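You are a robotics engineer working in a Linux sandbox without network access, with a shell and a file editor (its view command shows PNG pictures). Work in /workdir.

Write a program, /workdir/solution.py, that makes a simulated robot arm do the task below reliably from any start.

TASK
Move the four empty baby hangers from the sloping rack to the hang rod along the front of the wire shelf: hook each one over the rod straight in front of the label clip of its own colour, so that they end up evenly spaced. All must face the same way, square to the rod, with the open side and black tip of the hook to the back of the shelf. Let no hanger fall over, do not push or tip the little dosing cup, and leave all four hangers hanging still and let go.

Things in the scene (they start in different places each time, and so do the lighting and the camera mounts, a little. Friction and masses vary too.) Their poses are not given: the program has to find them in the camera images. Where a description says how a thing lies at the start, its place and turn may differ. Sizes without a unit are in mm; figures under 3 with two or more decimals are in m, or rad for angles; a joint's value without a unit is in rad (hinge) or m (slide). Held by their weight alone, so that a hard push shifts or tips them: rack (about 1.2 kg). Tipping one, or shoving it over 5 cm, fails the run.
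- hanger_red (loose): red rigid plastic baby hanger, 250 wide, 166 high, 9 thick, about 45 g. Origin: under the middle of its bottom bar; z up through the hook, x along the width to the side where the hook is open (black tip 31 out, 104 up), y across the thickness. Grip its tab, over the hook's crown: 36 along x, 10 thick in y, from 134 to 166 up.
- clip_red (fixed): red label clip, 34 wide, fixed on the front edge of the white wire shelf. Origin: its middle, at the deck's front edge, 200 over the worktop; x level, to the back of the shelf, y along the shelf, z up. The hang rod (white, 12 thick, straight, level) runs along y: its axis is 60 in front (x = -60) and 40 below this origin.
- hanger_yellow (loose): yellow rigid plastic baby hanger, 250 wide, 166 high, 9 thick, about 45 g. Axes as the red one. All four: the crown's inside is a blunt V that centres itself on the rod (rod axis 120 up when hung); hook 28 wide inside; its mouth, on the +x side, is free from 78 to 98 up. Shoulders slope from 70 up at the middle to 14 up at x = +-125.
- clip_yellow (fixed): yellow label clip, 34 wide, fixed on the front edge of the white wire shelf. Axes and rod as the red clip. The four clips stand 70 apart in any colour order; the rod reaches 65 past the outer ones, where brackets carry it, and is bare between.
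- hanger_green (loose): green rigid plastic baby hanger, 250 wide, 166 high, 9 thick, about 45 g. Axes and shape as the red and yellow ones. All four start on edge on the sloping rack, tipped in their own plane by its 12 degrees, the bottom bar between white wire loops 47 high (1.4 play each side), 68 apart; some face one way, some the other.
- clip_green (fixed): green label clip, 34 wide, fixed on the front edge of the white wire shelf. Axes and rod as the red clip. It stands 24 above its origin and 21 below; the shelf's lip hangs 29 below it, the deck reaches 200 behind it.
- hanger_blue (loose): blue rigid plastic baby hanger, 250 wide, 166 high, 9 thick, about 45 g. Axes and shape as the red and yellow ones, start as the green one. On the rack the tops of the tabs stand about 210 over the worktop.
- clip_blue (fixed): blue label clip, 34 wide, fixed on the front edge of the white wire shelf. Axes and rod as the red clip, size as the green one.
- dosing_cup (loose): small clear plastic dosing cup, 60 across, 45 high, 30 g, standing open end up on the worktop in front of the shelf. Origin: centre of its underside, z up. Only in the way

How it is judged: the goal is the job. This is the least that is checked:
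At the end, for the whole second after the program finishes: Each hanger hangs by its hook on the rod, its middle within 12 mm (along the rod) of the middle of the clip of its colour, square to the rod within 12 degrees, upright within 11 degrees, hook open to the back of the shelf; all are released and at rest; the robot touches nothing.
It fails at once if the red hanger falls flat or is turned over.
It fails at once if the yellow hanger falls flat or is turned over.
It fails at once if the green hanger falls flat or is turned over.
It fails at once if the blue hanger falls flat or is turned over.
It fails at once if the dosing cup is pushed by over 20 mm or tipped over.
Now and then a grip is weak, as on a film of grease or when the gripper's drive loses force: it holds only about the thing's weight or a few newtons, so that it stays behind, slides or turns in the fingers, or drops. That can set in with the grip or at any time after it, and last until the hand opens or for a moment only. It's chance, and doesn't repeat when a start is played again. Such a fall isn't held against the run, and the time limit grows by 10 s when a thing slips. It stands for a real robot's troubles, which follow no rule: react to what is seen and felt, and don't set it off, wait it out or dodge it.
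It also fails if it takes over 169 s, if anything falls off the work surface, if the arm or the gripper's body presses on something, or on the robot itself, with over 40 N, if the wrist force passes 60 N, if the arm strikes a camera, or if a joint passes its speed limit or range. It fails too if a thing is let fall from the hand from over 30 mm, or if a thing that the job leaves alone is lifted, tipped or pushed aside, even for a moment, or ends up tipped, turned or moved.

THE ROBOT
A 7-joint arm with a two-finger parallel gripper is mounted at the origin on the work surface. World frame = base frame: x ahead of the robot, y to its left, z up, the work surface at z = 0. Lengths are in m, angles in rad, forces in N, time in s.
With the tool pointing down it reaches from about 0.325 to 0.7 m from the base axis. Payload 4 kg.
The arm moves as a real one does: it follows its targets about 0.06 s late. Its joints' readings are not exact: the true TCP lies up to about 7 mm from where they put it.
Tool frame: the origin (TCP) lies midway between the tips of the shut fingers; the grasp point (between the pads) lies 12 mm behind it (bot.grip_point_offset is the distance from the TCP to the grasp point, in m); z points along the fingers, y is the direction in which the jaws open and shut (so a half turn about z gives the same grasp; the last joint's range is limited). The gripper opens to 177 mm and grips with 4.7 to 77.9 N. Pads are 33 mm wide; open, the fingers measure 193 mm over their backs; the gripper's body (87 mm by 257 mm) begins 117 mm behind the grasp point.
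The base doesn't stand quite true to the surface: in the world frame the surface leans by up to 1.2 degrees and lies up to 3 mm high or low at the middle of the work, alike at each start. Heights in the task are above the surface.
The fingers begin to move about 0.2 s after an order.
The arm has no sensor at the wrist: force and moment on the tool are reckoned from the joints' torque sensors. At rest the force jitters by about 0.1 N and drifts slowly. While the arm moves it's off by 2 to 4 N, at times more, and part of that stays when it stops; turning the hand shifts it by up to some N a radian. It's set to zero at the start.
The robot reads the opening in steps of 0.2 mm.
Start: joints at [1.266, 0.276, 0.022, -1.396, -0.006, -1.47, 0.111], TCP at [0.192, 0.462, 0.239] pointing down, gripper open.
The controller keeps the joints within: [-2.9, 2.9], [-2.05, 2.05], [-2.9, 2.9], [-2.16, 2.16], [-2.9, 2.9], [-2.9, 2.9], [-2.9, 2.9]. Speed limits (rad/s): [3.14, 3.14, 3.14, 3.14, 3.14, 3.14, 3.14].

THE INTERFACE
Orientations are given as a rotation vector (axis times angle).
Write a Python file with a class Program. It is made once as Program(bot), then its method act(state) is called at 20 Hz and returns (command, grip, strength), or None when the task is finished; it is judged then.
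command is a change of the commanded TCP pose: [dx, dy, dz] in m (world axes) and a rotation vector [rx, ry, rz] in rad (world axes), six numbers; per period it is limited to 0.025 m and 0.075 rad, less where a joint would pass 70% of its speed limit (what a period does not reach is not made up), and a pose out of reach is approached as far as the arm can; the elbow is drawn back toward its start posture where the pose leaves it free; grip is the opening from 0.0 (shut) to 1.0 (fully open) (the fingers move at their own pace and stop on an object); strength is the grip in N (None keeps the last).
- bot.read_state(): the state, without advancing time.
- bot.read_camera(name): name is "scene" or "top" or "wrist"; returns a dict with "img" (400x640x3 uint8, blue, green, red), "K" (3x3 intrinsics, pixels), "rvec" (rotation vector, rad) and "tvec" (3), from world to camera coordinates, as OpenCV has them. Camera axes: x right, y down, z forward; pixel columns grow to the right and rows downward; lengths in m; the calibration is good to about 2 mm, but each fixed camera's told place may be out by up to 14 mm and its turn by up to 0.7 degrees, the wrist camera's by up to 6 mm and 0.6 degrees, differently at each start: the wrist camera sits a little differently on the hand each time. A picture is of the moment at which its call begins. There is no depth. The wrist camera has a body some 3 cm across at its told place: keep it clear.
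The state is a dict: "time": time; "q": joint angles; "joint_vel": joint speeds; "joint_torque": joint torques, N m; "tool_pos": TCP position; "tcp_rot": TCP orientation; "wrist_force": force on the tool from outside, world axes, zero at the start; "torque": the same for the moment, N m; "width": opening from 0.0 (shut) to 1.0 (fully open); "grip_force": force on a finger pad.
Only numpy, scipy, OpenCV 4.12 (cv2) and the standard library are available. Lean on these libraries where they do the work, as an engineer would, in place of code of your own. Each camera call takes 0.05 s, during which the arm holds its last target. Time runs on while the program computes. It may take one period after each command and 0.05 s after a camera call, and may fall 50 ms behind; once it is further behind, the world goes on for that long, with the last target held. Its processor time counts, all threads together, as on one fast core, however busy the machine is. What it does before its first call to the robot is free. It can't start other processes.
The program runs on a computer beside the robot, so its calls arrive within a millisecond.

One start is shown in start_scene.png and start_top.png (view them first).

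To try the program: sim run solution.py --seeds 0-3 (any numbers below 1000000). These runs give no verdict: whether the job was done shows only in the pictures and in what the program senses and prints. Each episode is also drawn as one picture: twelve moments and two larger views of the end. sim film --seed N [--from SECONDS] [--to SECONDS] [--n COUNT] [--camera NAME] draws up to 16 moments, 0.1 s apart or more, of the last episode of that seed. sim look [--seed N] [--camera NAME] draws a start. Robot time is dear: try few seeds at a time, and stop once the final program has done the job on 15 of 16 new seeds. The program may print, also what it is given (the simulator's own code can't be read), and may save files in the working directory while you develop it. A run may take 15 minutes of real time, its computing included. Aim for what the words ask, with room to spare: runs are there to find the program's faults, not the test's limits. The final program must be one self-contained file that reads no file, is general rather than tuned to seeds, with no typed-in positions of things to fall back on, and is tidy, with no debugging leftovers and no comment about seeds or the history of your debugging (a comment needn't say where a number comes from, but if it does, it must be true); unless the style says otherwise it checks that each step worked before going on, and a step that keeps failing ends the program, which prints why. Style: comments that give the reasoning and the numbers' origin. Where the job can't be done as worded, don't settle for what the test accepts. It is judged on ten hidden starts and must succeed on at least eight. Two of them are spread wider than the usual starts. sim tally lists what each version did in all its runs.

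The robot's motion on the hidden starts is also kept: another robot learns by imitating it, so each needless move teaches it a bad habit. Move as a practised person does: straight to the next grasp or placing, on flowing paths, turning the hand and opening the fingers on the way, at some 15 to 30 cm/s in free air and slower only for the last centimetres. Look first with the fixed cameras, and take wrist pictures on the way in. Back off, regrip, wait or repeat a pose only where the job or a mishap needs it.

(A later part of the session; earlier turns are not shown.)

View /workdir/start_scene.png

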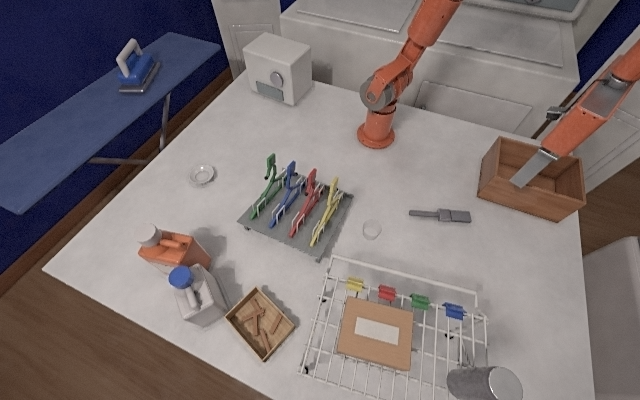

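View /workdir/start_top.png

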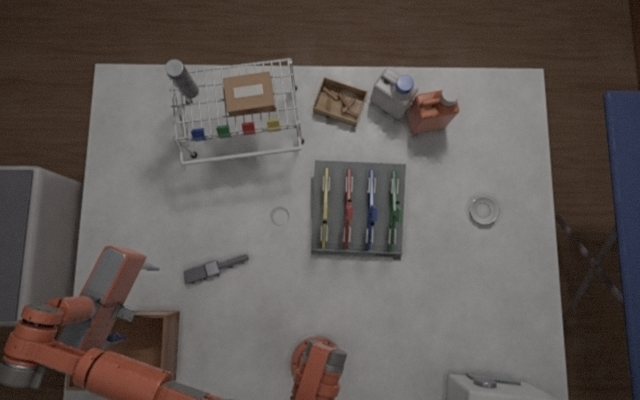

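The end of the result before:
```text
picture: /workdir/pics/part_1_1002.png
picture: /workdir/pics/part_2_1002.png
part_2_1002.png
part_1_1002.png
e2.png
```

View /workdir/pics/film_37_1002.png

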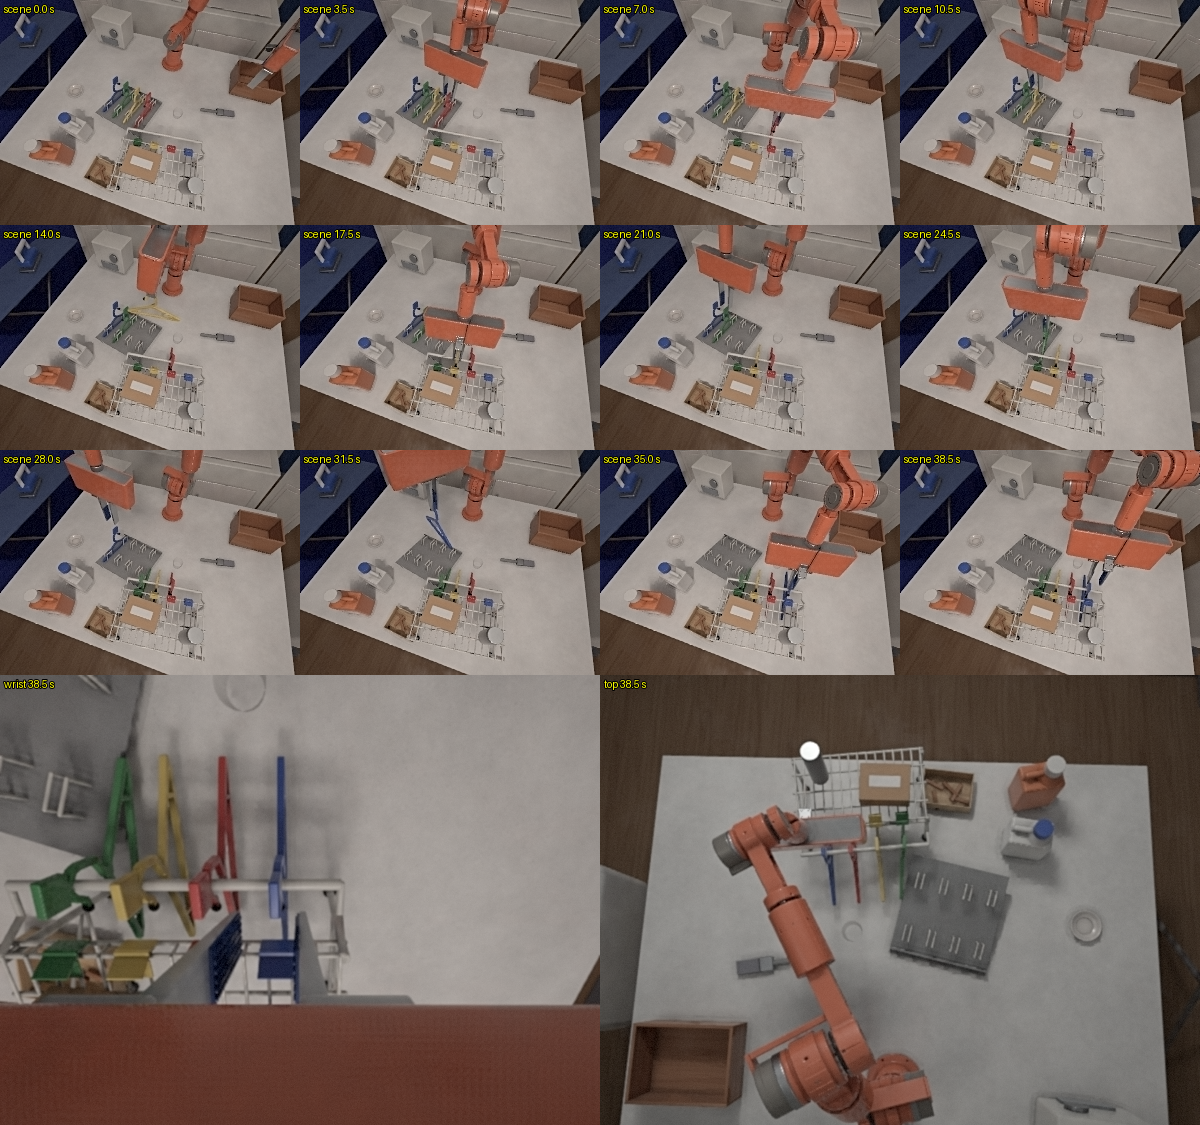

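```bash
cd /workdir && sed -n 1,420p solution.py
```

```bash
cd /workdir && sed -n 420,800p solution.py
```

```bash
cd /workdir && sed -n 800,1100p solution.py; ls . data | head -150
```

```text
"""Hang four baby hangers from a sloping rack on a rod, each at its colour's clip.

Seeing.  The top camera finds the clips and hangers to about 2 cm.  Wrist
pictures taken on the way refine that by fitting the things' silhouettes.  The
hanger in the hand and the clips are measured in the same pictures, so most of
the camera's and the arm's error cancels between them.

Moving.  Every hanger is picked with the camera side of the hand pointing
outward.  One that faces the robot gets its half turn while it is carried: at
the shelf, unlike at the rack, the last joint has room for that.
"""
import itertools

import cv2
import numpy as np
from scipy.spatial.transform import Rotation

cv2.setNumThreads(0)        # time is charged for all threads together

MM = 1e-3
DEG = np.pi / 180
PERIOD = 0.05
COLOURS = ("red", "yellow", "green", "blue")

# From the task's description.
JAW_SPAN = 177 * MM
RACK_SLOPE = 12 * DEG
RACK_PITCH = 68 * MM
CLIP_PITCH = 70 * MM
DECK_HEIGHT = 200 * MM
ROD = np.array([-60, 0, -40]) * MM      # its axis, from a clip
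SEAT = np.array([0, 0, 120]) * MM       # the rod's axis in a hung hanger
TIP = np.array([31, 0, 104]) * MM       # the hook's black tip
TAB_TOP = 166 * MM
TAB_ON_RACK = 210 * MM

# Outlines in mm, x against z: the described sizes, with the rest measured in
# wrist pictures.
HANGER_OUTLINE = [
    (-120, 0), (120, 0), (125, 5), (125, 11), (121, 16), (4, 68), (-14, 87),
    (-14, 118), (0, 127), (14, 118), (14, 110), (25, 100), (28, 108), (23, 114),
    (23, 122), (18, 128), (18, 134), (-18, 134), (-18, 128), (-23, 122),
    (-23, 85), (-7, 67), (-121, 16), (-125, 11), (-125, 5)]
HANGER_WINDOW = [(-76, 9), (-76, 26), (-10, 57), (10, 57), (76, 26), (76, 9)]
TAB_OUTLINE = [(-18, 134), (18, 134), (18, 166), (-18, 166)]
CLIP_OUTLINE = [(-6.6, -21), (-3.6, -21), (-4, 3.7), (22, 3.7), (22, 6.7), (0, 6.7),
                (11.7, 22.5), (9.7, 24), (-7, 2)]
PAD_OUTLINE = [(-13, -75.4), (16, -75.4), (16, -3), (-13, -3)]

# The fingertips go 31 mm down the 32 mm tab, which keeps them above the rod.
TCP_IN_HANGER = np.array([0, 0, 135]) * MM
# The rod's height in the hanger on letting go, 7 mm short of the crown.  Hung,
# the bottom bar is 40 mm up and the cup, which may stand under it, is 45 high:
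# so only the hanger's own weight, never the arm, can come to bear on the cup.
RELEASE_MM = 113
OPENING = 38 * MM       # 14 mm beside the tab, and as much again to the neighbours
GRIP_N = 18.0           # ample for 45 g, yet a jammed hanger slides before 60 N is reached
BUMP_N = 10.0           # well above the 2 to 4 N by which the force errs in motion
FAST, BRISK, SLOW = 0.28, 0.15, 0.06    # m/s: free air, near things, last centimetres
TURN_RATE = 1.35        # rad/s, 90 % of what one period allows
TRIES = 4               # of any one step before giving up


class Failure(Exception):
    """A step that keeps failing; the message says why."""


# ---------------------------------------------------------------- geometry

inv = np.linalg.inv


def pose(p=(0, 0, 0), yaw=0.0, pitch=0.0, roll=0.0):
    """4x4 pose from a place and z-y-x angles."""
    T = np.eye(4)
    T[:3, :3] = Rotation.from_euler("ZYX", [yaw, pitch, roll]).as_matrix()
    T[:3, 3] = p
    return T


def rigid(rotvec, p):
    """4x4 pose from a rotation vector and a place."""
    T = np.eye(4)
    T[:3, :3] = cv2.Rodrigues(np.array(rotvec, float))[0]
    T[:3, 3] = p
    return T


def twist(T):
    """Shift and rotation vector of a motion."""
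    return np.r_[T[:3, 3], Rotation.from_matrix(T[:3, :3]).as_rotvec()]


def gap(A, B):
    """Shift and rotation vector from pose A to pose B, in world axes."""
    return np.r_[B[:3, 3] - A[:3, 3], twist(B @ inv(A))[3:]]


def apply(T, points):
    return points @ T[:3, :3].T + T[:3, 3]


def angles(T):
    return Rotation.from_matrix(T[:3, :3]).as_euler("ZYX")


def wrap(a):
    return (a + np.pi) % (2 * np.pi) - np.pi


def raised(T, height):
    return pose((0, 0, height)) @ T


def spread(shift_mm, turn_deg, pivot=(0, 0, 0)):
    """Covariance of a pose in its own axes, from deviations about a pivot."""
    A = np.eye(6)
    A[:3, 3:] = np.cross(pivot, np.eye(3)).T
    A = A * np.r_[np.ones(3) * shift_mm * MM, np.ones(3) * turn_deg * DEG]
    return A @ A.T


# The "hand" frame is the tool frame turned over: z up the fingers, x towards
# the camera.  Its z-y-x angles then read like a standing thing's.
TURN_OVER = pose(roll=np.pi)
HALF_TURN = pose(yaw=np.pi)


def hand_pose(state):
    return rigid(state["tcp_rot"], state["tool_pos"]) @ TURN_OVER


# ------------------------------------------------------------------ shapes

class Prism:
    """An outline in x-z (mm, material on its left) drawn out from y0 to y1.

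    Hangers, clips and pads all have this form.  Its edges are kept as samples:
    place, direction, and the normals of the two faces that meet there.
    """

    def __init__(self, outline, y0, y1, step, holes=()):
        self.caps, sides, rows = ([], []), [], []
        for ring in (outline, *holes):
            ends = [np.insert(np.array(ring, float), 1, y, axis=1) for y in (y0, y1)]
            run = np.roll(ends[0], -1, 0) - ends[0]
            length = np.linalg.norm(run, axis=1)
            run /= length[:, None]
            out = np.c_[run[:, 2], 0 * length, -run[:, 0]]
            for i in range(len(ring)):
                j = (i + 1) % len(ring)
                sides.append([ends[0][i], ends[0][j], ends[1][j], ends[1][i]])
                for end, sign in zip(ends, (-1, 1)):
                    for s in self.stations(length[i], step):
                        rows.append([end[i] + s * run[i], run[i], out[i], (0, sign, 0)])
                if out[i - 1] @ run[i] < 0:        # a convex corner
                    for s in self.stations(y1 - y0, min(step, (y1 - y0) / 3)):
                        rows.append([ends[0][i] + (0, s, 0), (0, 1, 0), out[i - 1], out[i]])
            for cap, end in zip(self.caps, ends):
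                cap.append(end * MM)
        self.sides = np.array(sides) * MM
        self.edges = np.array(rows, float)
        self.edges[:, 0] *= MM

    @staticmethod
    def stations(length, step):
        n = max(1, int(round(length / step)))
        return (np.arange(n) + 0.5) * length / n


class Model:
    """Prisms, each with the name of the colour by which it is seen."""

    def __init__(self, parts):
        self.prisms = [prism for prism, _ in parts]
        self.edges = np.concatenate([prism.edges for prism in self.prisms])
        self.colour = np.concatenate([[name] * len(prism.edges) for prism, name in parts])

    def contour(self, view, T):
        """Samples on the model's silhouette: indices, pixels, outward normals."""
        point, along, n1, n2 = self.edges.transpose(1, 0, 2)
        sight = inv(view.T @ T)[:3, 3] - point
        index = np.flatnonzero(((sight * n1).sum(1) > 0) != ((sight * n2).sum(1) > 0))
        px = view.project(T, point[index])
        tangent = view.project(T, point[index] + MM * along[index]) - px
        normal = tangent[:, ::-1] * (1, -1)
        normal /= np.linalg.norm(normal, axis=1, keepdims=True) + 1e-9
        away = view.project(T, point[index] + MM * (n1 + n2)[index]) - px
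        normal *= np.sign((normal * away).sum(1))[:, None]
        # An edge counts only if the pixels just beyond it are free of the model.
        body = np.zeros_like(view.usable)
        for prism in self.prisms:
            for cap in prism.caps:
                cv2.fillPoly(body, [eighths(view.project(T, ring)) for ring in cap], 1, shift=3)
            for quad in eighths(view.project(T, prism.sides)):
                cv2.fillConvexPoly(body, quad, 1, shift=3)
        keep = sample(view.usable, px) > 0
        for reach in (2.0, 3.5):
            keep &= sample(body, px + reach * normal) == 0
        return index[keep], px[keep], normal[keep]


def hanger_parts(colour, facing, y=0.0):
    """A hanger at y (mm) whose hook opens to +x (facing 1) or to -x (facing -1)."""
    outline = [(facing * x, z) for x, z in HANGER_OUTLINE][::facing]
    return [(Prism(outline, y - 4.5, y + 4.5, 6, [HANGER_WINDOW]), colour),
            (Prism(TAB_OUTLINE, y - 5, y + 5, 3), colour)]


def clip_offset(rank):
    """A clip's place along the shelf, from the middle of the row."""
    return (rank - 1.5) * CLIP_PITCH


def clips_model(order):
    middles = [clip_offset(rank) / MM for rank in range(len(order))]
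    return Model([(Prism(CLIP_OUTLINE, y - 16.7, y + 16.7, 4), colour)
                  for y, colour in zip(middles, order)])


def pads_model(opening):
    """The blue pads in the tool frame: 1.8 mm thick, as they show in pictures."""
    inner = opening / MM / 2 + 0.7
    return Model([(Prism(PAD_OUTLINE, y, y + 1.8, 4), "pad") for y in (inner, -inner - 1.8)])


# ------------------------------------------------------------------ vision

def eighths(px):
    """Pixels as OpenCV's drawing takes them with shift=3."""
    return np.round(np.clip(px, -4000, 4000) * 8).astype(np.int32)


def sample(image, px, how=cv2.INTER_NEAREST):
    """Image values at pixels of shape (..., 2); zero outside the image."""
    shape = px.shape[:-1] + image.shape[2:]
    if px.size == 0:
        return np.zeros(shape, image.dtype)
    return cv2.remap(image, px.astype(np.float32).reshape(len(px), -1, 2), None, how).reshape(shape)


def colourfulness(bgr, name):
    """How much of a colour a pixel holds, in grey levels; about 0 on grey.

    Red and yellow are docked for any lean to orange, which rules out the wood,
    the cardboard and the robot.  Glare can grey the pads, so darkness counts too.
    """
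    b, g, r = bgr[..., 0], bgr[..., 1], bgr[..., 2]
    if name == "red":
        value = r - np.maximum(g, b) - 2.5 * np.maximum(g - b, 0)
    elif name == "yellow":
        value = np.minimum(r, g) - b - np.abs(r - g)
    elif name == "green":
        value = 1.4 * (g - np.maximum(r, b))       # the faintest of the four
    elif name == "blue":
        value = b - np.maximum(r, g)
    else:
        value = 130 + 2 * np.maximum(b - r, -10) - np.minimum(r, 110)
    return np.maximum(value, 0)


class View:
    """A white-balanced picture with its camera; T maps the world to the camera."""

    def __init__(self, picture):
        raw = picture["img"]
        few = raw[::8, ::8].reshape(-1, 3).astype(np.float32)
        grey = few[(np.ptp(few, axis=1) < 0.2 * few.max(1)) & (few.max(1) > 50)]
        white = grey.mean(0) if len(grey) > 50 else np.full(3, 140.0)
        # The worktop is brought to level 140, so that thresholds suit any light.
        self.img = cv2.transform(raw.astype(np.float32), np.diag(140.0 / white))
        self.K = np.array(picture["K"], float)
        self.T = rigid(picture["rvec"], picture["tvec"])
        self.usable = np.zeros(raw.shape[:2], np.uint8)
        self.usable[4:-4, 4:-4] = 1

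    def hide_hand(self, hand, opening):
        """Mask what the fingers and the gripper's body cover in a wrist picture."""
        half = opening / MM / 2
        finger = np.array([(x, y, z) for x in (-17.5, 17.5) for y, z in (
            (half - 0.5, 0), (half + 8, 0), (half - 0.5, 130), (half + 32, 130))]) * MM
        for side in (1, -1):
            hull = cv2.convexHull(eighths(self.project(hand, finger * (1, side, 1))))
            cv2.fillConvexPoly(self.usable, hull, 0, shift=3)
        body_edge = self.project(hand, np.array([19, 0, 128]) * MM)
        self.usable[int(body_edge[1]):] = 0

    def hide(self, model, T):
        """Mask a model that may cover, or merge with, the one to be fitted."""
        mask = np.zeros_like(self.usable)
        for prism in model.prisms:
            hull = cv2.convexHull(eighths(self.project(T, prism.sides.reshape(-1, 3))))
            cv2.fillConvexPoly(mask, hull, 1, shift=3)
        self.usable[cv2.dilate(mask, np.ones((5, 5))) > 0] = 0

    def project(self, T, points):
        c = apply(self.K @ (self.T @ T)[:3], points)
        return c[..., :2] / np.maximum(c[..., 2:], 1e-3)

    def on_level(self, px, z):
        """Where the sight lines through pixels meet the height z."""
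        camera = inv(self.T)
        ray = np.c_[px, np.ones(len(px))] @ inv(self.K).T @ camera[:3, :3].T
        return camera[:3, 3] + ray * ((z - camera[2, 3]) / ray[:, 2:])

    def strength(self, px, names, smear=None):
        """Colourfulness at pixels, row i in colour names[i], averaged over +-smear."""
        bgr = sample(self.img, px, cv2.INTER_LINEAR)
        if smear is not None:
            bgr = (bgr + sample(self.img, px + smear, cv2.INTER_LINEAR)
                   + sample(self.img, px - smear, cv2.INTER_LINEAR)) / 3
        value = np.zeros(px.shape[:-1], np.float32)
        for name in set(names):
            value[names == name] = colourfulness(bgr[names == name], name)
        return value

    def edge_offsets(self, px, normal, names, reach):
        """Distance along each normal to where its colour ends, and whether it does."""
        s = np.arange(-reach - 2.5, reach + 3, 0.5)
        along = (normal[:, ::-1] * (1, -1))[:, None]
        value = self.strength(px[:, None] + s[:, None] * normal[:, None], names, along)
        fall, s = value[:, 2:-6] - value[:, 6:-2], s[4:-4]
        best = np.argmax(fall * np.exp(-0.5 * (s / reach) ** 2), axis=1)
        rows = np.arange(len(px))
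        peak = fall[rows, best]
        near = np.clip(best[:, None] + np.arange(-2, 3), 0, len(s) - 1)
        weight = np.maximum(fall[rows[:, None], near] - 0.4 * peak[:, None], 1e-6)
        offset = (weight * s[near]).sum(1) / weight.sum(1)
        # The colour must really end there, not just pass into shade.
        inside = np.maximum(value[rows, best], value[rows, best + 2])
        ends = (value[rows, best + 8] < 0.45 * inside) | (names == "pad")
        return offset, ends & (peak > 6)

    def blackness(self, T, point):
        """1 if the point looks black, 0 if it is as light as anything else nearby."""
        px = self.project(T, point)
        if not sample(self.usable, px[None])[0]:
            return 0.0
        around = px + np.mgrid[-1:2, -1:2].reshape(2, -1).T
        level = np.sort(sample(self.img, around, cv2.INTER_LINEAR).max(1))[:3].mean()
        return float(np.clip((65 - level) / 25, 0, 1))


def fit(view, model, prior, cov, start=None, reaches=(5, 3, 2, 2)):
    """Pull a model's silhouette onto a picture's edges (robust Gauss-Newton).

    Returns the pose, its covariance and the share of the silhouette that was
    found within 1.2 px; the share is 0 if too little of it is in view.
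    """
    T = prior if start is None else start
    info = inv(cov)
    for reach in reaches:
        index, px, normal = model.contour(view, T)
        if len(index) < 30:
            return prior, cov, 0.0
        offset, found = view.edge_offsets(px, normal, model.colour[index], reach)
        point = model.edges[index, 0]
        P = view.K @ (view.T @ T)[:3]
        depth = apply(P, point)[:, 2:]
        grad = (normal @ P[:2, :3] - (normal * px).sum(1)[:, None] * P[2, :3]) / depth
        J = np.c_[grad, np.cross(point, grad)]
        drift, step = twist(inv(prior) @ T), np.zeros(6)
        for scale in (reach, reach / 2, reach / 3):
            # Neighbouring samples err alike, so each counts as good to 1 px only.
            weight = found / (1 + ((offset - J @ step) / scale) ** 2) ** 2
            # A bright background makes everything look thinner, which is not
            # to be taken for distance: drop what all offsets have in common.
            centred = J - weight @ J / (weight.sum() + 4)
            posterior = inv(info + centred.T @ (weight[:, None] * J))
            step = posterior @ (centred.T @ (weight * offset) - info @ drift)
        T = T @ rigid(step[3:], step[:3])
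    return T, posterior, np.mean(found & (np.abs(offset - J @ step) < 1.2))


def best_start(view, model, T, moves):
    """T after that one of the moves (4x4, own axes) that best covers its colour."""
    index, px, normal = model.contour(view, T)
    if len(index) < 30:
        return T
    some = slice(None, None, len(index) // 60 + 1)
    index, normal = index[some], normal[some, None]
    point = np.einsum("mij,nj->nmi", moves[:, :3, :3], model.edges[index, 0]) + moves[:, :3, 3]
    px, names = view.project(T, point), model.colour[index]
    inside, outside = (np.minimum(view.strength(px + s * normal, names), 25) for s in (-2, 3))
    return T @ moves[np.argmax((inside - 0.7 * outside).sum(0))]


# Level shifts that cover the top camera's error (14 mm and 0.7 degrees at 1.3 m).
SHIFTS = np.array([pose((x * MM, y * MM, 0)) for x in range(-40, 41, 4) for y in range(-40, 41, 4)])
# What a hanger can do between the pads: slide down or along, and turn.
SLIPS = np.array([pose(TCP_IN_HANGER + (x * MM, 0, z * MM), pitch=a * DEG) @ pose(-TCP_IN_HANGER)
                  for x in range(-12, 13, 4) for z in range(-30, 7, 6) for a in range(-24, 25, 2)])


class Thing:
    """A pose that is refined picture by picture."""

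    def __init__(self, model, T, cov):
        self.model, self.T, self.cov = model, T, cov
        self.seen = False       # by the wrist camera

    def update(self, view):
        """Refine the pose; says whether the picture showed the thing."""
        # The arm's readings err differently from one viewpoint to the next.
        cov = self.cov + spread((2, 2, 1), (0.1, 0, 0.2))
        for search in (False, True) if self.seen else (True,):
            start = best_start(view, self.model, self.T, SHIFTS) if search else None
            T, posterior, share = fit(view, self.model, self.T, cov + spread((15, 15, 0), 0) * search, start)
            if share > 0.5:
                self.T, self.cov, self.seen = T, posterior, True
                return True
        return False


class Hanger:
    """Its frame keeps x pointing uphill on the rack, whichever way the hook opens."""

    def __init__(self, colour, rank):
        self.colour = colour
        y = (rank - 1.5) * RACK_PITCH
```

```text
        y = (rank - 1.5) * RACK_PITCH
        self.slot = pose((0, y, 0))     # in the rack
        self.models = {facing: Model(hanger_parts(colour, facing)) for facing in (1, -1)}
        self.parts_in_rack = {facing: hanger_parts(colour, facing, y / MM) for facing in (1, -1)}
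        self.votes = 0.0        # for the hook opening to +x
        self.T = None
        self.place = "rack"     # then "rod", "done" once checked, or "fallen"
        self.handled = False
        self.setbacks = self.misses = 0
        self.turn, self.lean = np.pi, 0.0       # used if it faces the robot

    @property
    def model(self):
        return self.models[self.facing]

    @property
    def facing(self):
        # On the camera's side the tip always shows, so no sign of it means the other side.
        return 1 if self.votes > 0.3 else -1

    def vote(self, view, T):
        """The black tip tells which way the hook opens."""
        self.votes += view.blackness(T, TIP) - view.blackness(T, TIP * (-1, 1, 1))


def rack_model(hangers):
    """The hangers as one row, whose known spacing gives its distance."""
    return Model([part for hanger in hangers for part in hanger.parts_in_rack[hanger.facing]])


def patches(view, colour, height, shortest, longest, thresholds):
    """A colour's patches of that length, as (middle, direction, length) on a level.

    How strong a colour shows depends on the light, so several thresholds are tried.
    """
    value = cv2.blur(colourfulness(view.img, colour), (3, 3))
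    value = cv2.morphologyEx(value, cv2.MORPH_TOPHAT, np.ones((23, 23)))    # drop broad tints
    found = []
    for threshold in thresholds:
        mask = (value > threshold).astype(np.uint8)
        # The rack's wire loops cut a hanger's patch in pieces; join them.
        count, labels, stats, _ = cv2.connectedComponentsWithStats(cv2.dilate(mask, np.ones((5, 5))))
        for label in range(1, count):
            x, y, w, h, area = stats[label]
            if not 100 < area < 4000:
                continue
            box = np.s_[y:y + h, x:x + w]
            px = np.argwhere((labels[box] == label) & (mask[box] > 0))[:, ::-1] + (x, y)
            patch = long_axis(view.on_level(px, height)[:, :2])
            if (shortest < patch[2] < longest and np.linalg.norm(patch[0]) < 1.0
                    and all(np.linalg.norm(patch[0] - other[0]) > 0.008 for other in found)):
                found.append(patch)
    return found


def long_axis(points):
    """Middle, direction and length of a set of points."""
    axis = np.linalg.svd(points - points.mean(0), full_matrices=False)[2][0]
    s = (points - points.mean(0)) @ axis
    return points.mean(0) + axis * (s.min() + s.max()) / 2, axis, np.ptp(s)


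def best_row(choices, pitch, what):
    """Of each colour's (place, ...) choices, those that form an even row.

    Returns them in the row's order as (colour, choice), the row's middle, and
    the yaw of its normal that points away from the robot.
    """
    best = (0.02, None)
    for combination in itertools.product(*(choices[colour] for colour in COLOURS)):
        places = np.array([choice[0] for choice in combination])
        middle, axis = places.mean(0), long_axis(places)[1]
        axis = axis * np.sign(middle[0] * axis[1] - middle[1] * axis[0])
        order = np.argsort(places @ axis)
        error = np.abs(places[order] - middle - np.outer(np.arange(4) - 1.5, axis) * pitch).max()
        if error < best[0]:
            row = [(COLOURS[i], combination[i]) for i in order]
            best = (error, (row, middle, np.arctan2(-axis[0], axis[1])))
    if best[1] is None:
        raise Failure(f"the top camera shows no row of four {what}")
    return best[1]


def find_shelf(top):
    """The shelf (origin in the middle of the clips) and its colour order."""
    choices = {colour: patches(top, colour, DECK_HEIGHT + 5 * MM, 0.02, 0.075, (7, 11, 17))
               for colour in COLOURS}
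    row, middle, yaw = best_row(choices, CLIP_PITCH, "clips")
    order = [colour for colour, _ in row]
    T = pose((*middle, DECK_HEIGHT), yaw) @ pose((-5 * MM, 0, 0))      # a clip's bulk is behind its origin
    # A row of clips says little about a tilt round itself, so that is held at
    # level; the worktop's lean shifts the rod by about 1 mm at most.
    return Thing(clips_model(order), T, spread((20, 20, 5), (0.8, 0.01, 2))), order


def find_rack(top):
    """The hangers on the rack, which slopes down towards the robot."""
    # Seen from above, most of a hanger's colour is in its shoulders, 70 mm up.
    choices = {colour: patches(top, colour, 0.07, 0.17, 0.31, (3, 5, 8, 13)) for colour in COLOURS}
    row, middle, yaw = best_row(choices, RACK_PITCH, "hangers")
    yaw += np.median([np.arctan(np.tan(np.arctan2(bar[1][1], bar[1][0]) - yaw)) for _, bar in row])
    hangers = [Hanger(colour, rank) for rank, (colour, _) in enumerate(row)]
    model = rack_model(hangers)
    # Tipped by the slope, the tab's top corner is still about TAB_TOP above the origin.
    T = pose((*middle, TAB_ON_RACK - TAB_TOP), yaw, -RACK_SLOPE)
    T = fit(top, model, T, spread((20, 20, 1), (0.5, 0.5, 1)), best_start(top, model, T, SHIFTS))[0]
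    for hanger in hangers:
        hanger.T = T @ hanger.slot
        hanger.vote(top, hanger.T)
    return Thing(model, T, spread((20, 20, 8), (1, 1, 2))), hangers


# ------------------------------------------------------------------ motion

# Link sizes, fitted to the arm's own joint and TCP readings.
SHOULDER, UPPER_ARM, FOREARM, TOOL, WRIST_ASIDE = 0.2339, 0.4486, 0.3753, 0.3888, 0.053
# From shoulder to wrist: the elbow's limit is met at 0.39, the arm is straight at 0.82.
SPAN_MIN, SPAN_MAX = 0.41, 0.78


def wrist(hand):
    """The wrist's place from the shoulder."""
    return apply(hand, np.array([0, 0, TOOL])) - (0, 0, SHOULDER)


def turning_room(hand):
    """The yaw at which the last joint is centred, and how far from it the hand can turn.

    The joint allows 166 degrees.  Beyond that the controller swings the elbow
    aside, which is tame while the upper arm leans forward, but flips the
    shoulder when it is upright or leans back.
    """
    x, y, up = wrist(hand)
    out, span = np.hypot(x, y), np.linalg.norm((x, y, up))
    bend = np.arccos(min(1, (UPPER_ARM ** 2 + span ** 2 - FOREARM ** 2) / (2 * UPPER_ARM * span)))
    lean = np.arctan2(out, up) - bend
    return np.arctan2(y, x) + np.arctan2(WRIST_ASIDE, out), 162 * DEG + 1.5 * max(0, lean - 0.08)


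class Waypoint:
    """A hand pose, the speed up to it, and the radius by which its corner is cut.

    The hand's yaw is taken within half a turn of `near`, which settles which
    way round it turns, and is held back to what the arm has room for there.
    `look(view)` is called with a picture taken on passing.
    """

    def __init__(self, T, speed, radius=0.0, near=0.0, look=None):
        yaw, pitch, roll = angles(T)
        middle, room = turning_room(T)
        self.x = np.r_[T[:3, 3], np.clip(near + wrap(yaw - near), middle - room, middle + room), pitch, roll]
        self.speed, self.radius, self.look = speed, radius, look


def schedule(start, route):
    """Time a route: per period, the weights of the start and of each waypoint.

    Weights rather than poses, so that the waypoints can still be moved by
    what is seen on the way.  Also returns the period at which each is passed.
    """
    X = np.array([start] + [w.x for w in route])
    unit = np.eye(len(X))
    length = np.linalg.norm(np.diff(X[:, :3], axis=0), axis=1) + 1e-6
    knots, speeds, passes = [unit[0]], [], []
    for i, w in enumerate(route, 1):
        if i < len(route) and w.radius:
            before = unit[i] + (unit[i - 1] - unit[i]) * min(0.5, w.radius / length[i - 1])
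            after = unit[i] + (unit[i + 1] - unit[i]) * min(0.5, w.radius / length[i])
            for u in np.linspace(0, 1, 9):      # a Bezier arc round the corner
                knots.append((1 - u) ** 2 * before + 2 * u * (1 - u) * unit[i] + u * u * after)
                speeds.append(w.speed + u * (route[i].speed - w.speed))
            passes.append(len(knots) - 5)
        else:
            knots.append(unit[i])
            speeds.append(w.speed)
            passes.append(len(knots) - 1)
    step = np.diff(np.array(knots) @ X, axis=0)
    times = np.r_[0, np.cumsum(np.maximum(np.linalg.norm(step[:, :3], axis=1) / speeds,
                                          np.linalg.norm(step[:, 3:], axis=1) / TURN_RATE) + 1e-6)]
    # Smoothing over 0.55 s turns the steps in speed into ramps, which keeps
    # the arm from swaying.
    window = np.hanning(13)[1:-1] / np.hanning(13).sum()
    clock = np.arange(-9, np.ceil(times[-1] / PERIOD) + 11) * PERIOD
    weights = np.array([np.convolve(np.interp(clock, times, column), window, "valid")
                        for column in np.array(knots).T]).T
    return weights, [int(round(times[k] / PERIOD)) + 5 for k in passes]


class Program:
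    def __init__(self, bot):
        self.bot = bot
        self.script = self.run()
        self.grip = 1.0
        self.x = self.history = None    # the commanded hand pose, and its last few with their times
        self.mount = np.eye(4)          # correction to the wrist camera's told pose
        self.usual_force, self.jolts = np.zeros(3), [0.0, 0.0]
        self.lag = np.zeros(6)          # of the hand behind its path
        self.gripped = self.held = None     # the hanger in the hand: at the grip, and now
        self.unchecked = None           # the hanger just let go on the rod

    def act(self, state):
        self.state = state
        # The reckoned force drifts with the arm's motion, so only its quick
        # changes tell of a contact.
        self.jolts = self.jolts[1:] + [np.linalg.norm(state["wrist_force"] - self.usual_force)]
        self.usual_force += 0.1 * (state["wrist_force"] - self.usual_force)
        return next(self.script, None)

    # ---- the arm

    @property
    def hand(self):
        """The commanded pose of the hand."""
        return pose(self.x[:3], *self.x[3:])

    @property
    def opening(self):
        return self.state["width"] * JAW_SPAN

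    @property
    def empty(self):
        """Have the fingers shut further than the 9 mm thick hanger allows?"""
        return self.opening < 7 * MM

    @property
    def slipped(self):
        return self.held is not self.gripped

    def command(self, x):
        """One period towards the hand pose x (place, yaw, pitch, roll).

        The controller does not make up for what a period fails to reach, so a
        share of the difference to where the hand should be by now is added.
        """
        times, poses = np.array(self.history).T[0], np.array(self.history).T[1:]
        due = [np.interp(self.state["time"] - 0.06, times, column) for column in poses]
        self.lag = gap(hand_pose(self.state), pose(due[:3], *due[3:]))
        step, before = x - self.x, self.hand
        now = self.bot.read_state()["time"]
        self.history = self.history[-8:] + [np.r_[now + 1e-6, self.x]]
        self.x = self.x + step / max(1, np.linalg.norm(step[:3]) / 0.024, np.linalg.norm(step[3:]) / 0.073)
        self.history.append(np.r_[now + PERIOD, self.x])
        gain = 0.1 * (min(self.jolts) < BUMP_N / 2)     # never against a contact
        return gap(before, self.hand) + gain * self.lag, self.grip, GRIP_N

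    def follow(self, make_route, watch=None):
        """Run along make_route(), which is asked again after each picture.

        A waypoint's look(view), or watch(next waypoint, periods left), can end
        the move by returning a reason, which is handed back once the arm stands.
        """
        start, route = self.x, make_route()
        weights, passes = schedule(start, route)
        looks = {min(k, len(weights) - 2): w.look for k, w in zip(passes, route) if w.look}
        X = np.array([start] + [w.x for w in route])
        # A moved waypoint would make the hand jump: the jump is taken out and
        # then let in through two lags of about 0.1 s.
        jump, lagged = np.zeros(6), np.zeros(6)
        for k, row in enumerate(weights):
            reason = watch and watch(route[min(np.searchsorted(passes, k), len(route) - 1)], len(weights) - k)
            if k in looks and not reason:
                # The picture takes this period's place.
                reason = looks[k](self.look())
                moved = np.array([start] + [w.x for w in make_route()])
                jump, lagged, X = jump + row @ (X - moved), lagged + row @ (X - moved), moved
                if not reason:
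                    continue
            if reason:
                speed = self.x - self.history[-2][1:]
                for share in (0.0,) if reason == "bump" else (0.6, 0.35, 0.15, 0.0):
                    yield self.command(self.x + share * speed)
                return reason
            if k + 1 in looks:      # half of the step that the picture will cost
                row = (row + weights[k + 1]) / 2
            jump = 0.6 * jump
            lagged = lagged + 0.4 * (jump - lagged)
            yield self.command(row @ X + lagged)
        while np.abs(lagged[:3] + self.x[:3] - X[-1, :3]).max() > 0.5 * MM:
            lagged = 0.6 * lagged
            yield self.command(X[-1] + lagged)

    def move_to(self, T, speed, watch=None):
        """A straight move, turning the short way."""
        route = [Waypoint(T, speed, near=self.x[3])]
        return (yield from self.follow(lambda: route, watch))

    def wait(self, done, seconds):
        for _ in range(round(seconds / PERIOD)):
            if done():
                return
            yield self.command(self.x)

    def let_go(self):
        self.grip = OPENING / JAW_SPAN
        yield from self.wait(lambda: self.opening > 20 * MM, 2.0)
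        if self.opening <= 20 * MM:
            raise Failure("the fingers do not open")

    def turned(self):
        """The last degrees of a half turn can trail behind the command."""
        return abs(self.lag[5]) < 1.5 * DEG

    def trouble(self, limit=BUMP_N):
        """Close to things: has the hand met something, or strayed from its path?"""
        # Two periods in a row, since the halt for a picture jolts for one.
        if min(self.jolts) > limit:
            return "bump"
        if np.linalg.norm(self.lag[:3]) > 12 * MM:
            return "the arm cannot follow"
        return None

    # ---- the cameras

    def look(self):
        """A wrist picture, corrected for how the camera sits on the hand."""
        state = self.bot.read_state()
        view = View(self.bot.read_camera("wrist"))
        view.hand = hand_pose(state)
        tool = view.hand @ TURN_OVER
        view.T = view.T @ tool @ self.mount @ inv(tool)
        view.hide_hand(view.hand, state["width"] * JAW_SPAN)
        return view

    def calibrate(self):
        """Find the camera's seat on the hand from where the open pads appear."""
        view = View(self.bot.read_camera("wrist"))
        view.T = view.T @ hand_pose(self.state) @ TURN_OVER
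        mount, _, share = fit(view, pads_model(self.opening), np.eye(4), spread(4, 0.4),
                              reaches=(10, 6, 3, 2, 2))
        if share > 0.6:
            self.mount = mount

    def look_at_shelf(self, view):
        self.shelf.update(view)
        view.hide(self.shelf.model, self.shelf.T)

    def look_at_rack(self, view, target):
        """Place the row, then the target within it; says whether that was seen."""
        self.look_at_shelf(view)
        in_row = [h for h in self.hangers if not h.handled]
        if in_row:
            self.rack.model = rack_model(in_row)
            if self.rack.update(view):
                for hanger in in_row:
                    hanger.T = self.rack.T @ hanger.slot
                    hanger.vote(view, hanger.T)
        if not self.rack.seen:
            return False
        slot = self.rack.T @ target.slot
        if target in in_row:
            start, cov = slot, spread((3, 1, 0.7), (1.5, 0.3, 0.3))
        else:       # once handled, it may have come to rest elsewhere along its slot
            start, cov = best_start(view, target.model, slot, SHIFTS), spread((20, 2, 1), (2, 0.5, 0.5))
        T, _, share = fit(view, target.model, slot, cov, start)
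        if share > 0.45:
            target.T = T
        return share > 0.45

    def look_on_rod(self, view, hanger):
        """Place a hanger that should hang on the rod; says whether it does."""
        self.look_at_shelf(view)
        cov = spread((3, 15, 3), (4, 4, 6), SEAT)
        for search in (False, True):
            start = best_start(view, hanger.model, hanger.T, SHIFTS) if search else hanger.T
            T, _, share = fit(view, hanger.model, start, cov)
            shift = self.misplacement(hanger, T)[0]
            if share > 0.5 and abs(shift[0]) < 10 * MM and abs(shift[2]) < 10 * MM:
                hanger.T = T
                return True
        return False

    def slip(self, view, hanger):
        """Follow the hanger between the pads; returns "slipped" if it has moved.

        The camera sees it nearly edge-on.  A turn shows to a degree, but a slide
        down the fingers only to some 10 mm, so the pose from the grip is kept
        unless the picture clearly says otherwise.  A slide is taken 6 mm short,
        since the way into the hook has more room on that side.
        """
        gripped = view.hand @ self.gripped
        cov = spread((5, 0.15, 15), (0.05, 10, 0.05), TCP_IN_HANGER)
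```

```text
        cov = spread((5, 0.15, 15), (0.05, 10, 0.05), TCP_IN_HANGER)
        starts = (view.hand @ self.held, best_start(view, hanger.model, gripped, SLIPS))
        fits = [fit(view, hanger.model, gripped, cov, start) for start in starts]
        T, _, share = fits[int(fits[1][2] > fits[0][2] + 0.05)]
        if share < 0.65:
            return None
        moved = twist(pose(-TCP_IN_HANGER) @ inv(gripped) @ T @ pose(TCP_IN_HANGER))
        if abs(moved[0]) > 4 * MM or moved[2] < -12 * MM or abs(moved[4]) > 2.5 * DEG:
            self.held = inv(view.hand) @ T @ pose((0, 0, min(0, moved[2] + 6 * MM) - moved[2]))
            return "slipped"
        self.held = self.gripped
        return None

    # ---- the job

    def hung_pose(self, hanger, rod=(0, 120)):
        """The hanger's pose with the rod at (x, z) mm in it, x to the open side."""
        clip = (0, clip_offset(self.order.index(hanger.colour)), 0)
        T = self.shelf.T @ pose(ROD + clip - np.array([rod[0], 0, rod[1]]) * MM)
        return T if hanger.facing > 0 else T @ HALF_TURN

    def misplacement(self, hanger, T):
        """The hook's shift, and the hanger's angles, from where it should hang."""
        off = inv(self.hung_pose(hanger) @ pose(SEAT)) @ T @ pose(SEAT)
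        return off[:3, 3], angles(off)

    def plan_half_turn(self, hanger):
        """For a hanger that faces the robot: which way round, and how to hold it.

        Held so that the hand leans back at the rod, the camera, then on the
        robot's side, still sees the clips.  Where that leaves too little room
        to turn, the hand is set upright or leaning forward, which stretches the arm.
        """
        yaw = angles(self.shelf.T)[0]
        rod = self.shelf.T @ pose(ROD + (0, clip_offset(self.order.index(hanger.colour)), 0))
        for lean in np.array([12, 0, -6, -12]) * DEG:
            if lean < 0 and np.linalg.norm(wrist(hanger.T @ pose(TCP_IN_HANGER, pitch=lean))) < SPAN_MIN:
                break
            middle, room = turning_room(rod @ pose(TCP_IN_HANGER - SEAT, pitch=-lean))
            hanger.lean, hanger.turn = lean, np.copysign(np.pi, middle - yaw)
            if abs(yaw + hanger.turn - middle) < room - 3 * DEG:
                break

    def check_hung(self, view):
        """Judge the hanger just let go, with room to spare to 12 mm and 11 degrees."""
        hanger, self.unchecked = self.unchecked, None
        if not self.look_on_rod(view, hanger):
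            return f"{hanger.colour} not seen on the rod"
        shift, turn = self.misplacement(hanger, hanger.T)
        print(f"{hanger.colour} hangs {abs(shift[1]) / MM:.0f} mm from its clip's middle, "
              f"{abs(turn[0]) / DEG:.0f} deg off square")
        if abs(shift[1]) > 8 * MM or np.abs(turn).max() > 8 * DEG:
            return f"{hanger.colour} hangs askew"
        hanger.place = "done"
        return None

    def pick(self, hanger):
        """Go to the hanger's tab and grip it; returns what went wrong, if anything."""
        start, yaw = self.hand, self.x[3]
        on_rod = hanger.place == "rod"
        near = hanger.turn * (on_rod and hanger.facing < 0)
        see = self.look_on_rod if on_rod else self.look_at_rack
        first_trip = not self.rack.seen
        leave = self.check_hung if self.unchecked else None

        def look(view):
            see(view, hanger)

        def last_look(view):
            if not see(view, hanger):
                return "not where expected"
            if on_rod:
                self.unchecked = hanger
                return None if self.check_hung(view) else "hangs well after all"
            return None

        def route():
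            grasp = hanger.T @ pose(TCP_IN_HANGER, pitch=hanger.lean * (hanger.facing < 0))
            over = grasp @ pose((0, 0, 0.115))
            up = Waypoint(raised(start, max(0, over[2, 3] - start[2, 3])), FAST, 0.055, yaw, leave)
            way = [up, Waypoint(over, FAST, 0.06, near, look)]
            if first_trip:
                # The long first sweep arcs round the base, since the shoulder
                # lags when the wrist cuts close to it.  It also gives a view of
                # the rack from the side, which shows the hooks best.
                x = 0.4 * up.x + 0.6 * way[1].x
                x[:2] *= max(1, 0.46 / np.hypot(*x[:2]))
                way.insert(1, Waypoint(pose(x[:3], x[3]), FAST, 0.15, x[3], look))
            return way + [Waypoint(grasp @ pose((0, 0, 0.06)), BRISK, 0.0, near, last_look),
                          Waypoint(grasp @ pose((0, 0, 0.015)), 0.1, 0.0, near),
                          Waypoint(grasp, SLOW, 0.0, near)]

        def watch(waypoint, left):
            if left <= 5:       # the fingers start 0.2 s after the order
                self.grip = 0.0
            return self.trouble() if waypoint.speed < BRISK else None

        self.grip = OPENING / JAW_SPAN
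        reason = yield from self.follow(route, watch)
        if reason:
            return reason
        hanger.handled = True
        yield from self.wait(lambda: self.opening < 13 * MM and self.state["grip_force"] > 1, 1.0)
        if not 8 * MM < self.opening < 13 * MM:     # the tab is 10 mm thick
            return "missed the tab"
        # The pads centre and square the tab.  A picture fixes what is left of
        # those three, and is the reference for any later slip.
        view = self.look()
        seen = inv(view.hand) @ hanger.T
        held = pose(pitch=angles(seen)[1]) @ pose(-inv(seen)[:3, 3] * (1, 0, 1))
        view.hide(self.shelf.model, self.shelf.T)
        T, _, share = fit(view, hanger.model, view.hand @ held, spread((1, 1, 0.2), (1, 0.5, 1), TCP_IN_HANGER))
        self.gripped = self.held = inv(view.hand) @ T if share > 0.65 else held
        return None

    def carry(self, hanger, again):
        """Take the held hanger to the rod and hook it on; returns what went wrong."""
        start, near = self.hand, hanger.turn * (hanger.facing < 0)

        def look(view):
            self.look_at_shelf(view)
            self.slip(view, hanger)

        def rod_at(x, z, speed, radius=0.0, look=None):
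            return Waypoint(self.hung_pose(hanger, (x, z)) @ inv(self.held), speed, radius, near, look)

        def route():
            # The rod comes in 10 mm over the shoulder, which leaves room under
            # the tip for 18 mm of unnoticed slide, then goes up the middle of
            # the hook.  After a slip the last part of that way is felt for.
            seat = [rod_at(0, 98, SLOW, 0.01), rod_at(0, 102 if self.slipped else RELEASE_MM, SLOW)]
            if hanger.place == "rod":       # only to be set straight
                return [Waypoint(raised(start, 0.012), SLOW, 0.006, near)] + seat
            enter = [rod_at(62, 60, BRISK, 0.0, look), rod_at(30, 74, 0.1, 0.01),
                     rod_at(8, 86, SLOW, 0.008, look)] + seat
            if again:
                return enter
            # Up out of the loops, across with the bottom bar 30 mm above the
            # other hangers' tabs, and down with its end 17 mm in front of the rod.
            clear = TAB_ON_RACK + 0.03
            lifted = raised(start, clear + 0.02 - hanger.T[2, 3])
            while np.linalg.norm(wrist(lifted)) > SPAN_MAX:     # draw in along the hanger's own plane
                lifted[:2, 3] -= 0.01 * hanger.T[:2, 0]
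            top = Waypoint(lifted, FAST, 0.06)
            front = rod_at(148, (DECK_HEIGHT + ROD[2] - clear) / MM, FAST, 0.06)
            across = [top, front]
            if hanger.facing < 0:       # the camera sweeps over the clips before the turn ends
                x = 0.25 * top.x + 0.75 * front.x
                across.insert(1, Waypoint(pose(x[:3], *x[3:]), FAST, 0.0, x[3], look))
            return [Waypoint(start @ pose((0, 0, 0.03)), 0.1, look=lambda view: self.slip(view, hanger)),
                    Waypoint(start @ pose((0, 0, 0.06)), BRISK, 0.02),
                    *across, rod_at(148, 30, FAST, 0.04, look), *enter]

        def watch(waypoint, left):
            if self.empty:
                return "dropped"
            in_loops = self.x[2] - start[2, 3] < 0.04 and self.over_slot(hanger)
            if in_loops and self.state["grip_force"] < 0.8 * GRIP_N:
                return "weak grip"
            if left <= 3 and not self.slipped and self.turned():
                self.grip = OPENING / JAW_SPAN      # acts 0.2 s later, at the standstill
            return self.trouble() if waypoint.speed < BRISK else None

        reason = yield from self.follow(route, watch)
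        if not reason:
            yield from self.wait(self.turned, 1.0)
        if not reason and self.slipped:
            reason = yield from self.move_to(self.hung_pose(hanger, (0, 123)) @ inv(self.held), 0.025,
                                             lambda *_: self.trouble(limit=BUMP_N / 2))
        off = self.misplacement(hanger, hand_pose(self.state) @ self.held)[0]
        if self.grip > 0:
            return None     # already letting go; the check on leaving will judge it
        if reason == "bump" and abs(off[0]) < 8 * MM and off[2] < 22 * MM:
            return None     # inside the hook, so it is the crown that has met the rod
        return reason

    def over_slot(self, hanger):
        """Is the held hanger still in, or just above, the place it was lifted from?"""
        off = inv(hanger.T) @ hand_pose(self.state) @ self.held
        return hanger.place == "rack" and abs(off[0, 3]) < 0.04 and abs(off[1, 3]) < 0.008

    def set_down(self, hanger):
        """Lower a badly held hanger back between its loops, for a new grip."""
        self.slip(self.look(), hanger)
        if not self.empty and (hand_pose(self.state) @ self.held)[2, 3] > hanger.T[2, 3] + 6 * MM:
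            yield from self.move_to(raised(hanger.T, 5 * MM) @ inv(self.held), SLOW,
                                    lambda *_: "dropped" if self.empty else self.trouble())

    def hang(self, hanger):
        """One try at a hanger; returns what went wrong, if anything."""
        self.plan_half_turn(hanger)
        reason = yield from self.pick(hanger)
        if reason:
            hanger.misses += reason == "not where expected"
            if hanger.misses >= 2:
                hanger.place = "fallen"
            return reason
        for again in range(TRIES):
            reason = yield from self.carry(hanger, again)
            now = hand_pose(self.state) @ self.held
            at_rack = self.over_slot(hanger)
            at_rod = np.linalg.norm(self.misplacement(hanger, now)[0][:2]) < 0.03
            if reason is None:
                hanger.T, hanger.place, self.unchecked = now, "rod", hanger
                yield from self.let_go()
                return None
            if reason == "dropped":
                if at_rod:
                    hanger.T, hanger.place = self.hung_pose(hanger), "rod"
                elif not at_rack:
                    hanger.place = "fallen"
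                return reason
            if at_rack:
                yield from self.set_down(hanger)
                return reason
            print(f"{hanger.colour} at the rod: {reason}; backing out")
            if hanger.place == "rack":
                yield from self.move_to(self.hung_pose(hanger, (90, 50)) @ inv(self.held), 0.1)
        raise Failure(f"{hanger.colour} does not go on the rod: {reason}")

    def wait_until_still(self, hanger):
        """Until three pictures, each a quarter swing apart, show it in one place."""
        marks, seen = np.array([(-125, 0, 0), (125, 0, 0), (0, 0, 166)]) * MM, []
        for _ in range(50):
            view = self.look()
            self.look_on_rod(view, hanger)
            seen = seen[-2:] + [hanger.T]
            if len(seen) == 3 and np.ptp([view.project(T, marks) for T in seen], axis=0).max() < 1.0:
                return
            yield from self.wait(lambda: False, 0.1)
        print(f"{hanger.colour} is still swinging")

    def run(self):
        hand = hand_pose(self.state)
        self.x = np.r_[hand[:3, 3], angles(hand)]
        self.history = [np.r_[self.state["time"] - PERIOD, self.x]] * 2
        try:
            top = View(self.bot.read_camera("top"))
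            self.shelf, self.order = find_shelf(top)
            self.rack, self.hangers = find_rack(top)
            self.calibrate()
            self.hangers.sort(key=lambda h: np.linalg.norm(h.T[:3, 3] - self.shelf.T[:3, 3]))
            while True:
                left = [h for h in self.hangers if h.place in ("rack", "rod") and h is not self.unchecked]
                if left:
                    hanger = left[0]
                    reason = yield from self.hang(hanger)
                elif self.unchecked:
                    hanger = self.unchecked
                    yield from self.move_to(raised(self.hand, 0.08), BRISK)
                    yield from self.wait_until_still(hanger)
                    reason = self.check_hung(self.look())
                else:
                    break
                if reason:
                    print(f"{self.state['time']:.1f} s, going for {hanger.colour}: {reason}")
                    yield from self.let_go()
                    hanger.setbacks += 1
                    if hanger.setbacks > TRIES:
                        raise Failure(f"{hanger.colour} keeps failing: {reason}")
            fallen = [h.colour for h in self.hangers if h.place == "fallen"]
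            print(f"Not hung, fallen: {', '.join(fallen)}" if fallen else "All four hang on the rod.")
        except Failure as failure:
            print("Stopped:", failure)
.:
ana.py
arm.py
cup.py
data
dbg.py
dev.py
devtail.py
exp.py
fake.py
inject.py
kin.py
looks
m.png
m2.png
pics
pk.py
probe0.py
probe1.py
run.sh
shapes.py
show.py
solution.py
start_scene.png
start_top.png
t.py
t2.py
tr.py
vis.py

data:
p1.pkl
r0.pkl
r1.pkl
r10.pkl
r11.pkl
r2.pkl
r3.pkl
r4.pkl
r5.pkl
r7.pkl
r8.pkl
seed0.pkl
seed1.pkl
seed10.pkl
seed11.pkl
seed2.pkl
seed3.pkl
seed4.pkl
seed5.pkl
seed6.pkl
seed7.pkl
seed8.pkl
seed9.pkl
```

```bash
cd /workdir && ls looks | head -5; ls looks | wc -l; cat cup.py | head -40; cat t2.py | head -40; sim look --seed 1002 --camera top
```

View /workdir/pics/part_2_1002.png

```text
100.png
101.png
102.png
103.png
104.png
80
from ana import *
ims=[]
for s in sys.argv[1:]:
    L=pickle.load(open(f'data/r{s}.pkl','rb'));sh=[f for f in L['fits'] if f['np']==4 and len(f['cols'])==4 and f['share']>.6][-1]
    a,b=View(L['pics'][0][2]),View(L['pics'][-2][2]);T=find_shelf(a)[0].T
    xs,ys=np.meshgrid(np.arange(20,-260,-.6),np.arange(200,-200,-.6),indexing='ij');P=np.stack([xs,ys,xs*0-155],-1)*MM
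    for v in(a,b): ims.append(((sample(v.img,v.project(T,P),cv2.INTER_CUBIC)-60)*2).clip(0,255).astype('u1'))
    print(s,[(f['cols'][0],pr(f['T'])[4].round(1)) for f in L['fits'] if f['who']=='look_on_rod'])
sheet(ims,1340)
from ana import *
import glob
import solution as S
base=pickle.load(open('data/seed5.pkl','rb'))['top']
P=[(f,dict(base,img=cv2.imread(f))) for f in sorted(glob.glob('looks/*.png'))]+[(f,pickle.load(open(f,'rb'))['top']) for f in glob.glob('data/seed*.pkl')]+[(f,pickle.load(open(f,'rb'))['pics'][0][2]) for f in glob.glob('data/r*.pkl')]
n=0
for f,c in P:
    try: top=View(c);find_shelf(top);find_rack(top);n+=1
    except Failure as e: print(f,e)
print(n,len(P))
picture: /workdir/pics/look_88.png
```

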